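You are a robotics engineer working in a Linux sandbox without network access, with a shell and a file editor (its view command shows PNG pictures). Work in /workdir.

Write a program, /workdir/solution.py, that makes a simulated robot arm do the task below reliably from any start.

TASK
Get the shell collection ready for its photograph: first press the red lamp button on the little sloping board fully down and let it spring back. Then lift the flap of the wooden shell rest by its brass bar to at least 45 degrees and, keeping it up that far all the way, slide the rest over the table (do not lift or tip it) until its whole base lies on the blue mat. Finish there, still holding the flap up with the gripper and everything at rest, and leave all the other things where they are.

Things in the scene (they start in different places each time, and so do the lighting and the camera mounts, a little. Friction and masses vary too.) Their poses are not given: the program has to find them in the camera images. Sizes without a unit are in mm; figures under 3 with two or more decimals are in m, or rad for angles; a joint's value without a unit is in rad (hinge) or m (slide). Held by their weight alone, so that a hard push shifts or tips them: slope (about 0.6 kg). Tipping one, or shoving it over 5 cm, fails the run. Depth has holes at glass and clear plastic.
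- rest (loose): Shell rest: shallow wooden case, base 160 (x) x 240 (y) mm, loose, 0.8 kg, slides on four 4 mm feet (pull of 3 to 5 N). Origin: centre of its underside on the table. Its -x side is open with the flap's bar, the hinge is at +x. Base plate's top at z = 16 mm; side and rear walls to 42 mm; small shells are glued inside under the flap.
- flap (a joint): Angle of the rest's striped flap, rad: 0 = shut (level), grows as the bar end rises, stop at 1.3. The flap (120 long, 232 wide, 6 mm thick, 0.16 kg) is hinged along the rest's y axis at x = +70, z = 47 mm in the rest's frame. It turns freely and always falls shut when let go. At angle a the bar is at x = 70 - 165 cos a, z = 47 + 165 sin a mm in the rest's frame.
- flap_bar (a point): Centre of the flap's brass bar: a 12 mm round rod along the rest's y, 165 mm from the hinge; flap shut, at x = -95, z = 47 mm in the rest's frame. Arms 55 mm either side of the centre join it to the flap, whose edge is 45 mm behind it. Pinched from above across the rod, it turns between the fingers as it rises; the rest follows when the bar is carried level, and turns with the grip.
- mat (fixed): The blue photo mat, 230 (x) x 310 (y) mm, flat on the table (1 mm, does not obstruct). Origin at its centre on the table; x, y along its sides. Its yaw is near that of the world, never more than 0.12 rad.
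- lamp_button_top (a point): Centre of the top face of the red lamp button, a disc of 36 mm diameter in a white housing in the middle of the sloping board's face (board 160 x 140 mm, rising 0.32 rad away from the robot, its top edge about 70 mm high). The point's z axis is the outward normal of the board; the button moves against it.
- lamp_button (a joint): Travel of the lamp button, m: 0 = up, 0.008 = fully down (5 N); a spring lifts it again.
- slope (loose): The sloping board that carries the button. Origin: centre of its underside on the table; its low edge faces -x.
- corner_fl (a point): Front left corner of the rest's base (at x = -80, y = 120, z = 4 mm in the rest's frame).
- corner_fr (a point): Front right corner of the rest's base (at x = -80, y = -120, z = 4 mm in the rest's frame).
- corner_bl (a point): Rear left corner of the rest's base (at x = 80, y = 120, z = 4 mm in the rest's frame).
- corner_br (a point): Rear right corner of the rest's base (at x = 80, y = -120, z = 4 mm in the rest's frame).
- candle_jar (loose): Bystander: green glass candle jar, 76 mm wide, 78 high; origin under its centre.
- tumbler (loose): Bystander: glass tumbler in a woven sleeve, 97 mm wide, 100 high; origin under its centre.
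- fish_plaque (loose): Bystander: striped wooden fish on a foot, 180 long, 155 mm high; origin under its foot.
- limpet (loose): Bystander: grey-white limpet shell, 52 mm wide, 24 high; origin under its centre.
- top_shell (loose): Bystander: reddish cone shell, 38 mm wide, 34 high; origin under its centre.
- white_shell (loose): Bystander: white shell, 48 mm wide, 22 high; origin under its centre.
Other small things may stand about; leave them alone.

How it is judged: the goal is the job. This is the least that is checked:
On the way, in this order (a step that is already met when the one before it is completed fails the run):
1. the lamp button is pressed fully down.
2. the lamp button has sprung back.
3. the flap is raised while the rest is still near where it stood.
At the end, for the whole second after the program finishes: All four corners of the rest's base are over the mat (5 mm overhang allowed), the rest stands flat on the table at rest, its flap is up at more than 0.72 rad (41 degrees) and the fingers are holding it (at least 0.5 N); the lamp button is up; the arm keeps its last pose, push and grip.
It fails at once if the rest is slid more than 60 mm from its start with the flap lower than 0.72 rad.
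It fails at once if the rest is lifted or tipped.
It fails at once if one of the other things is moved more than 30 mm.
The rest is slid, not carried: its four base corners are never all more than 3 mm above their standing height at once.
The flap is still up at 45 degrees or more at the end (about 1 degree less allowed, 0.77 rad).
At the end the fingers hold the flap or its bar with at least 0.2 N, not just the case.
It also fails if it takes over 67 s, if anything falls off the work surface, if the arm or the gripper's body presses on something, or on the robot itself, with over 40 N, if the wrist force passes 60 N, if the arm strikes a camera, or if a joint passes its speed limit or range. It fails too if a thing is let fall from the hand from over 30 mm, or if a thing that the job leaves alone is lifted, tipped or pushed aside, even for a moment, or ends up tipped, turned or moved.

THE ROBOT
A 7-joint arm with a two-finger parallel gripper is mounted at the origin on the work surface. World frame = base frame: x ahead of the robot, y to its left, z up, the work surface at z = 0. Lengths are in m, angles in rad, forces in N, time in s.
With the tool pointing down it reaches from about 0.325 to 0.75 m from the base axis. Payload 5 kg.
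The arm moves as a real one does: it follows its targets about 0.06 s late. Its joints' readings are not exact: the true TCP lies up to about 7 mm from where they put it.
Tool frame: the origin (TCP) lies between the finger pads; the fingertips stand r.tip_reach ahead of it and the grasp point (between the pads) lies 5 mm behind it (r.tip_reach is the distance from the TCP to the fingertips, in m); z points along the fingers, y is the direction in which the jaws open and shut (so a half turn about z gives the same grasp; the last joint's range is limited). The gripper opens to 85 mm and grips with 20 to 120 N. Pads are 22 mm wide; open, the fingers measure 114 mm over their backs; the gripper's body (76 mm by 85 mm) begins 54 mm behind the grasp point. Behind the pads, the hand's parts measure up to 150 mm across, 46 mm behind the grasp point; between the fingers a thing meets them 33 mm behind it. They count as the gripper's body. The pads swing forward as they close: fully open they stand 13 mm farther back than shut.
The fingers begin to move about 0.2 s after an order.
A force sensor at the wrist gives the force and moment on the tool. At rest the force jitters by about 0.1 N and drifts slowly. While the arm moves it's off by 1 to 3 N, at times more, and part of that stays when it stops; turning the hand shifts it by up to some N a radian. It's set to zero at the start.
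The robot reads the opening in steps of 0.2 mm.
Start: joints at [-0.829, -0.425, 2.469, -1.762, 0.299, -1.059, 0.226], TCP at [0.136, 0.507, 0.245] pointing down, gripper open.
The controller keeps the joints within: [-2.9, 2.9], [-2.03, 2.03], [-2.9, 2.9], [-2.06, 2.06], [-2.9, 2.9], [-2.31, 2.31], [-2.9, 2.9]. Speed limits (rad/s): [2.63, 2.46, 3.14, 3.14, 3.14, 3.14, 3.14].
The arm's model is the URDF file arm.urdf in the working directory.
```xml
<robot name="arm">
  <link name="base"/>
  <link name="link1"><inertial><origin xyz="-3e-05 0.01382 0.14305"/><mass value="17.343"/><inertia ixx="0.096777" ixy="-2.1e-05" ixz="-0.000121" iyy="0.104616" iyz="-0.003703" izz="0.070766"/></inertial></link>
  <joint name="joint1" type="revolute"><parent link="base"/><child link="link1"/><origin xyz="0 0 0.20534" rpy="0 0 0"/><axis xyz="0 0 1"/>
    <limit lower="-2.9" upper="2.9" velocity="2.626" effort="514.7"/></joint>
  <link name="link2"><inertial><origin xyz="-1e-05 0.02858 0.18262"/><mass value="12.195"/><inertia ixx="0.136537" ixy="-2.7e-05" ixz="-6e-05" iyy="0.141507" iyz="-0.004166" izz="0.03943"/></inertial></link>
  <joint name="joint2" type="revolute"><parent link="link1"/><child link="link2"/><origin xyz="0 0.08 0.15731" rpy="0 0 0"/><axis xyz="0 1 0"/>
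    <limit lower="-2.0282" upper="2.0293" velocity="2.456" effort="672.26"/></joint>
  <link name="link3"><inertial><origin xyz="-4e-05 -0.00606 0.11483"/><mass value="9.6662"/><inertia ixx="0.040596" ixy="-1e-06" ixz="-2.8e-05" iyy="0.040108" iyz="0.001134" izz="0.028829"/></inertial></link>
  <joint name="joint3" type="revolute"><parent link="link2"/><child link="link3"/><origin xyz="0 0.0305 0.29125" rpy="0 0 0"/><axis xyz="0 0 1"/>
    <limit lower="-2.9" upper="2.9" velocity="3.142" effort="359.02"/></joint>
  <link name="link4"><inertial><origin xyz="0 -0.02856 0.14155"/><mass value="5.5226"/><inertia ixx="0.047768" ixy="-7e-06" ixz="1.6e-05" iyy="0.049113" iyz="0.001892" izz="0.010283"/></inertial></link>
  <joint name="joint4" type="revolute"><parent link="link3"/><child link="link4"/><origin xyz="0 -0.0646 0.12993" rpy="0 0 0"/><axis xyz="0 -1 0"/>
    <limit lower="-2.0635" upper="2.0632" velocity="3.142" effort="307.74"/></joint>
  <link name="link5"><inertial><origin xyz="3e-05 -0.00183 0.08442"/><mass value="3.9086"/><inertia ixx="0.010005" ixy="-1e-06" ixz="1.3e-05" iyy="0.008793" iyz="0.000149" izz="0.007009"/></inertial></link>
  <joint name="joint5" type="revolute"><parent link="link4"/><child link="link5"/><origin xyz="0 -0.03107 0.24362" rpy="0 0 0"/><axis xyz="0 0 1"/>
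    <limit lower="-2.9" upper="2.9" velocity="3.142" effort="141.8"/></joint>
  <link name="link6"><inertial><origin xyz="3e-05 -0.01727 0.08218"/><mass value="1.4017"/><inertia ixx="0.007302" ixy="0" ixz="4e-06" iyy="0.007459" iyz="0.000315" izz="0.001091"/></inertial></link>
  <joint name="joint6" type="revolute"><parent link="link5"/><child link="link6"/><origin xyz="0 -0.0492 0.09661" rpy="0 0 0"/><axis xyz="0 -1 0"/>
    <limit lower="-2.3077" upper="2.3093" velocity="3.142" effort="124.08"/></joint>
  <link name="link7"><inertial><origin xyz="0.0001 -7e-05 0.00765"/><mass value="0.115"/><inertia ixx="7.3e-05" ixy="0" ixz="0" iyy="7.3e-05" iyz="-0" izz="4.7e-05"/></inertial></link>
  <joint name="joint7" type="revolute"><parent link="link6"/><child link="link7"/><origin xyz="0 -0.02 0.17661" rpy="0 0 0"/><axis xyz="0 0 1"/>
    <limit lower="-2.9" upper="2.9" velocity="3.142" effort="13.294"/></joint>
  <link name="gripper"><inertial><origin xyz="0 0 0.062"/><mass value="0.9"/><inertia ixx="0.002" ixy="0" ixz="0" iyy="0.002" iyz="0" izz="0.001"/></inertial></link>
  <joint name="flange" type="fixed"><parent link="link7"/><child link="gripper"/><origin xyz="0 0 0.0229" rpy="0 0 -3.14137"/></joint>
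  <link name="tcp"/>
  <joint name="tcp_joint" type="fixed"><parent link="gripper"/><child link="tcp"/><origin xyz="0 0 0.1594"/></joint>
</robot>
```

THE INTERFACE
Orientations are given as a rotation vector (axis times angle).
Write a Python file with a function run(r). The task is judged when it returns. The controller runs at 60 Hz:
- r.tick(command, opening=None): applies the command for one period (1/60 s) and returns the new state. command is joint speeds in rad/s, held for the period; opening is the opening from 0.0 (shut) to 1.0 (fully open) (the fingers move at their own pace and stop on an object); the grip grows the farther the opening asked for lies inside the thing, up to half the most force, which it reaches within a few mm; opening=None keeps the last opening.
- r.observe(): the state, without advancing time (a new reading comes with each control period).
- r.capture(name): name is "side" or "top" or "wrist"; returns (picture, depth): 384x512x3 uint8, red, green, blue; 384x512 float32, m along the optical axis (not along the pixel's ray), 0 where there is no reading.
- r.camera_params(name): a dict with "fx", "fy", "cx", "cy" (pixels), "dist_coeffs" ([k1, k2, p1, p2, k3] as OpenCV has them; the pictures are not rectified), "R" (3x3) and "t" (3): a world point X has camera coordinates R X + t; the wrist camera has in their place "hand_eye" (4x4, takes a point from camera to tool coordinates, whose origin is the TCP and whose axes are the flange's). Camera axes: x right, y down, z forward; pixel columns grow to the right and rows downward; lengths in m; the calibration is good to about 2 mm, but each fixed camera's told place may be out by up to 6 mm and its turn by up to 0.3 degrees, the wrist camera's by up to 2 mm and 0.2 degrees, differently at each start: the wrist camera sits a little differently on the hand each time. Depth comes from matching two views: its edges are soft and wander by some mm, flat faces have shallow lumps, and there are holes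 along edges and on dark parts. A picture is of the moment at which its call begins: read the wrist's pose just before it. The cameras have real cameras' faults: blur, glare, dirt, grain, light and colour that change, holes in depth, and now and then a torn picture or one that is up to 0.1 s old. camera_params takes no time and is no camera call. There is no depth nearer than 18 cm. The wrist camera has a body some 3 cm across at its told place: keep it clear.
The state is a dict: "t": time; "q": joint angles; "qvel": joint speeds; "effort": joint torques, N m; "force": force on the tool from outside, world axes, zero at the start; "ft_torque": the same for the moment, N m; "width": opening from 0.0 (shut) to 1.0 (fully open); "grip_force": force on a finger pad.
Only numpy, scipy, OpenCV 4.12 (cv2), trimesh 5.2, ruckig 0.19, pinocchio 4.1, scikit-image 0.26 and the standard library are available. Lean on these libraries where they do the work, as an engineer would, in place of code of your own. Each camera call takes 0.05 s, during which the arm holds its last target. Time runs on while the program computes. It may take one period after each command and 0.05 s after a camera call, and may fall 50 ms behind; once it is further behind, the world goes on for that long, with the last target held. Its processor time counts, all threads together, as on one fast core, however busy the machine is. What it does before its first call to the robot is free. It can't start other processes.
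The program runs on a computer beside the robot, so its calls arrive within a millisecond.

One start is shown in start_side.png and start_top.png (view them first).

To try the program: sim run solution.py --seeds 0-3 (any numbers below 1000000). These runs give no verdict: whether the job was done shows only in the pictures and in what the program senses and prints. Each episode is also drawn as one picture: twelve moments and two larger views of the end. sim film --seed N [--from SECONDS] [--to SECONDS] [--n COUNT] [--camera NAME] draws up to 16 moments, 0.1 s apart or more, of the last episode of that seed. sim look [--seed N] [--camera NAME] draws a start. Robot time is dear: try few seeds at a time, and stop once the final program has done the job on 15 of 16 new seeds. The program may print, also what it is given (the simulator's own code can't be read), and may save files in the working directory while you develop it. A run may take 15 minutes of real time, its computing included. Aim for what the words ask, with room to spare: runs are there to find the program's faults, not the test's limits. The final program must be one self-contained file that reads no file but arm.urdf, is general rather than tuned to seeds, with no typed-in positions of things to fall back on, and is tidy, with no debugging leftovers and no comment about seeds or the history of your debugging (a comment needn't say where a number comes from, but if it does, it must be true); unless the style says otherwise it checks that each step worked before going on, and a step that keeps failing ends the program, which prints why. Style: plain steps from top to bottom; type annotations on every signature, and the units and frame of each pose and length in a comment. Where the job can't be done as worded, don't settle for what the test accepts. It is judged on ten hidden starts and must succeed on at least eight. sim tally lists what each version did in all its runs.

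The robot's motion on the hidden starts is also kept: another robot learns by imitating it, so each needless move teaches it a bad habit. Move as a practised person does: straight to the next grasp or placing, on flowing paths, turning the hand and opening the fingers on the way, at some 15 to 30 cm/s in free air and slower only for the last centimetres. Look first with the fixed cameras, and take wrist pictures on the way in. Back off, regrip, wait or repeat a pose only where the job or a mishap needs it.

View /workdir/start_side.png

View /workdir/start_top.png

```bash
cd /workdir; ls -la; sim --help; sim run --help; sim look --help; sim film --help; nproc; python -V
```

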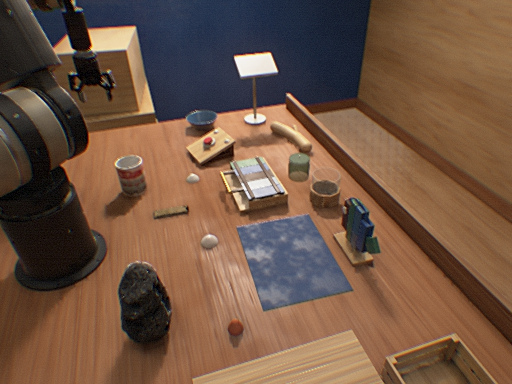

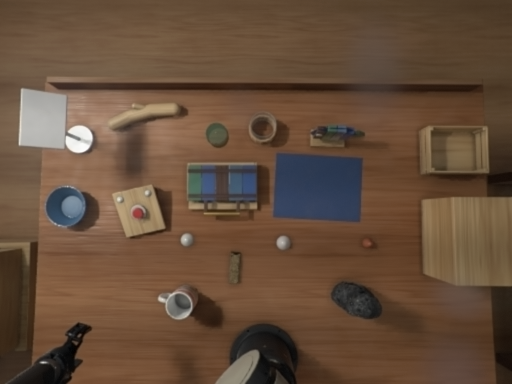

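```text
total 524
drwxr-xr-x  3 agent agent   4096 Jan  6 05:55 .
drwxr-xr-x 23 root  root    4096 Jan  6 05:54 ..
-rw-r--r--  1 agent agent   3500 Jan  1  1970 arm.urdf
drwxr-xr-x  2 agent agent   4096 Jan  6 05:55 pics
-rw-r--r--  1 agent agent 326856 Jan  1  1970 start_side.png
-rw-r--r--  1 agent agent 189008 Jan  1  1970 start_top.png
usage: sim [-h] {run,look,film,tally} ...

positional arguments:
  {run,look,film,tally}

options:
  -h, --help            show this help message and exit
usage: sim run [-h] [--seeds SEEDS] [--film] program

positional arguments:
  program

options:
  -h, --help     show this help message and exit
  --seeds SEEDS
  --film
usage: sim look [-h] [--seed SEED] [--camera CAMERA]

options:
  -h, --help       show this help message and exit
  --seed SEED
  --camera CAMERA
usage: sim film [-h] [--seed SEED] [--from START] [--to STOP] [--n N]
                [--camera CAMERA]

options:
  -h, --help       show this help message and exit
  --seed SEED
  --from START
  --to STOP
  --n N
  --camera CAMERA
4
Python 3.13.15
```

```bash
cd /workdir; for s in 1 2 3 4; do sim look --seed $s; done; sim look --seed 1 --camera wrist; ls pics; sim tally; cat arm.urdf | head -5
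```

```text
picture: /workdir/pics/look_1.png
picture: /workdir/pics/look_2.png
picture: /workdir/pics/look_3.png
picture: /workdir/pics/look_4.png
picture: /workdir/pics/look_5.png
look_1.png
look_2.png
look_3.png
look_4.png
look_5.png
no runs yet
<robot name="arm">
  <link name="base"/>
  <link name="link1"><inertial><origin xyz="-3e-05 0.01382 0.14305"/><mass value="17.343"/><inertia ixx="0.096777" ixy="-2.1e-05" ixz="-0.000121" iyy="0.104616" iyz="-0.003703" izz="0.070766"/></inertial></link>
  <joint name="joint1" type="revolute"><parent link="base"/><child link="link1"/><origin xyz="0 0 0.20534" rpy="0 0 0"/><axis xyz="0 0 1"/>
    <limit lower="-2.9" upper="2.9" velocity="2.626" effort="514.7"/></joint>
```

View /workdir/pics/look_1.png

View /workdir/pics/look_2.png

View /workdir/pics/look_5.png

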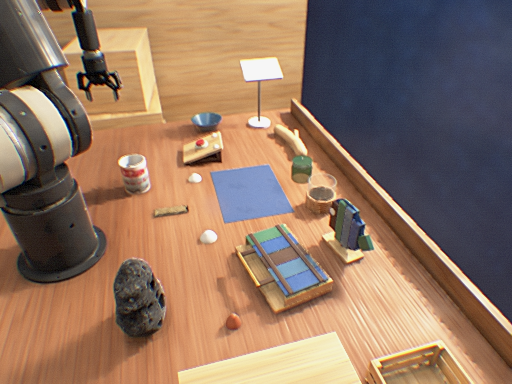

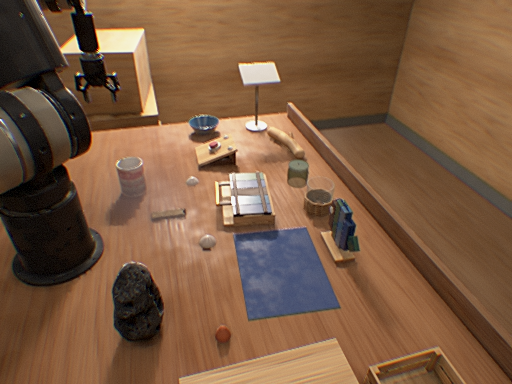

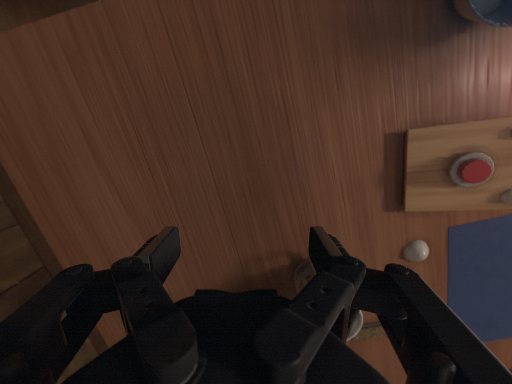

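```bash
cd /workdir; mkdir -p data; cat > grab.py <<'E'
import numpy as np, pickle, time, os
def run(r):
    d={'s':r.observe(),'tip':r.tip_reach}
    for n in ['top','side','wrist']:
        d[n]=[r.capture(n) for _ in range(3)]
        d[n+'_p']=r.camera_params(n)
    k=len(os.listdir('data'))
    pickle.dump(d,open(f'data/g{time.time():.3f}.pkl','wb'))
    if k==0:
        print(d['s'],d['tip'],[d[n+'_p'] for n in ['top','side','wrist']], dir(r))
E
sim run grab.py --seeds 0-11; ls data
```

```text
seed 0: ran (1.75 s)
  peaks (forces smoothed over 0.04 s; joint_speed as a share of its limit): {'wrist_N': 0.03, 'joint_speed': 0.0}
seed 1: ran (1.75 s)
  peaks (forces smoothed over 0.04 s; joint_speed as a share of its limit): {'wrist_N': 0.03, 'joint_speed': 0.0}
seed 2: ran (1.75 s)
  peaks (forces smoothed over 0.04 s; joint_speed as a share of its limit): {'wrist_N': 0.03, 'joint_speed': 0.0}
  printed:
    {'t': 0.0, 'q': array([-0.82938626, -0.42532623,  2.46955316, -1.7627003 ,  0.29894387,
           -1.05868646,  0.22580125]), 'qvel': array([ 0.00155623,  0.00089324,  0.00131288, -0.00140783,  0.00126574,
            0.00041192,  0.00035236]), 'effort': array([-8.31168230e-02,  5.53009446e+01, -1.14678184e+01,  2.31908490e+01,
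           -1.84683993e+00, -3.62994809e-02, -6.22271509e-03]), 'force': array([0., 0., 0.]), 'ft_torque': array([ 0.00100285,  0.00523194, -0.00284951]), 'grip_force': 0.0, 'width': 1.0002810304449647} 0.014 [{'fx': 340.928, 'fy': 340.928, 'cx': 255.5, 'cy': 191.5, 'dist_coeffs': array([-0.05,  0.06,  0.  ,  0.  ,  0.  ]), 'R': array([[ 2.37174554e-03, -9.99523183e-01, -3.07860513e-02],
           [-9.97416782e-01, -1.54289561e-04, -7.18313235e-02],
           [ 7.17923232e-02,  3.08768898e-02, -9.96941563e-01]]), 't': array([0.0426653 , 0.58398181, 1.1652876 ])}, {'fx': 370.9653333333333, 'fy': 371.09866666666665, 'cx': 257.036, 'cy': 191.57466666666667, 'dist_coeffs': array([ 8.700e-03, -5.664e-02, -3.500e-04,  8.000e-05,  3.764e-02]), 'R': array([[ 0.96104182, -0.27552645,  0.02199535],
           [-0.13991073, -0.55355043, -0.82097924],
           [ 0.23837703,  0.78591799, -0.57053422]]), 't': array([-0.56014007,  0.1778332 ,  1.03947477])}, {'fx': 214.81066666666666, 'fy': 214.81066666666666, 'cx': 255.5, 'cy': 191.5, 'dist_coeffs': array([0., 0., 0., 0., 0.]), 'hand_eye': array([[ 1.16172481e-03, -9.63725560e-01, -2.66892668e-01,
             6.65053303e-02],
           [ 9.99999309e-01,  1.16823259e-03,  1.34392625e-04,
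             6.66840664e-03],
           [ 1.82275103e-04, -2.66892639e-01,  9.63726250e-01,
            -1.29035847e-01],
           [ 0.00000000e+00,  0.00000000e+00,  0.00000000e+00,
             1.00000000e+00]])}] ['IKError', '__class__', '__delattr__', '__dict__', '__dir__', '__doc__', '__eq__', '__format__', '__ge__', '__getattribute__', '__getstate__', '__gt__', '__hash__', '__init__', '__init_subclass__', '__le__', '__lt__', '__module__', '__ne__', '__new__', '__reduce__', '__reduce_ex__', '__repr__', '__setattr__', '__sizeof__', '__str__', '__subclasshook__', '__weakref__', 'camera_params', 'capture', 'observe', 'tick', 'tip_reach']
seed 3: ran (1.75 s)
  peaks (forces smoothed over 0.04 s; joint_speed as a share of its limit): {'wrist_N': 0.03, 'joint_speed': 0.0}
seed 4: ran (1.75 s)
  peaks (forces smoothed over 0.04 s; joint_speed as a share of its limit): {'wrist_N': 0.03, 'joint_speed': 0.0}
seed 5: ran (1.75 s)
  peaks (forces smoothed over 0.04 s; joint_speed as a share of its limit): {'wrist_N': 0.03, 'joint_speed': 0.0}
seed 6: ran (1.75 s)
  peaks (forces smoothed over 0.04 s; joint_speed as a share of its limit): {'wrist_N': 0.03, 'joint_speed': 0.0}
seed 7: ran (1.75 s)
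  peaks (forces smoothed over 0.04 s; joint_speed as a share of its limit): {'wrist_N': 0.03, 'joint_speed': 0.0}
seed 8: ran (1.75 s)
  peaks (forces smoothed over 0.04 s; joint_speed as a share of its limit): {'wrist_N': 0.03, 'joint_speed': 0.0}
seed 9: ran (1.75 s)
  peaks (forces smoothed over 0.04 s; joint_speed as a share of its limit): {'wrist_N': 0.03, 'joint_speed': 0.0}
seed 10: ran (1.75 s)
  peaks (forces smoothed over 0.04 s; joint_speed as a share of its limit): {'wrist_N': 0.03, 'joint_speed': 0.0}
seed 11: ran (1.75 s)
  peaks (forces smoothed over 0.04 s; joint_speed as a share of its limit): {'wrist_N': 0.03, 'joint_speed': 0.0}
12 run
g1799214996.122.pkl
g1799214996.347.pkl
g1799214997.487.pkl
g1799214998.711.pkl
g1799215016.386.pkl
g1799215019.876.pkl
g1799215021.353.pkl
g1799215023.252.pkl
g1799215041.102.pkl
g1799215044.495.pkl
g1799215045.355.pkl
g1799215047.407.pkl
```

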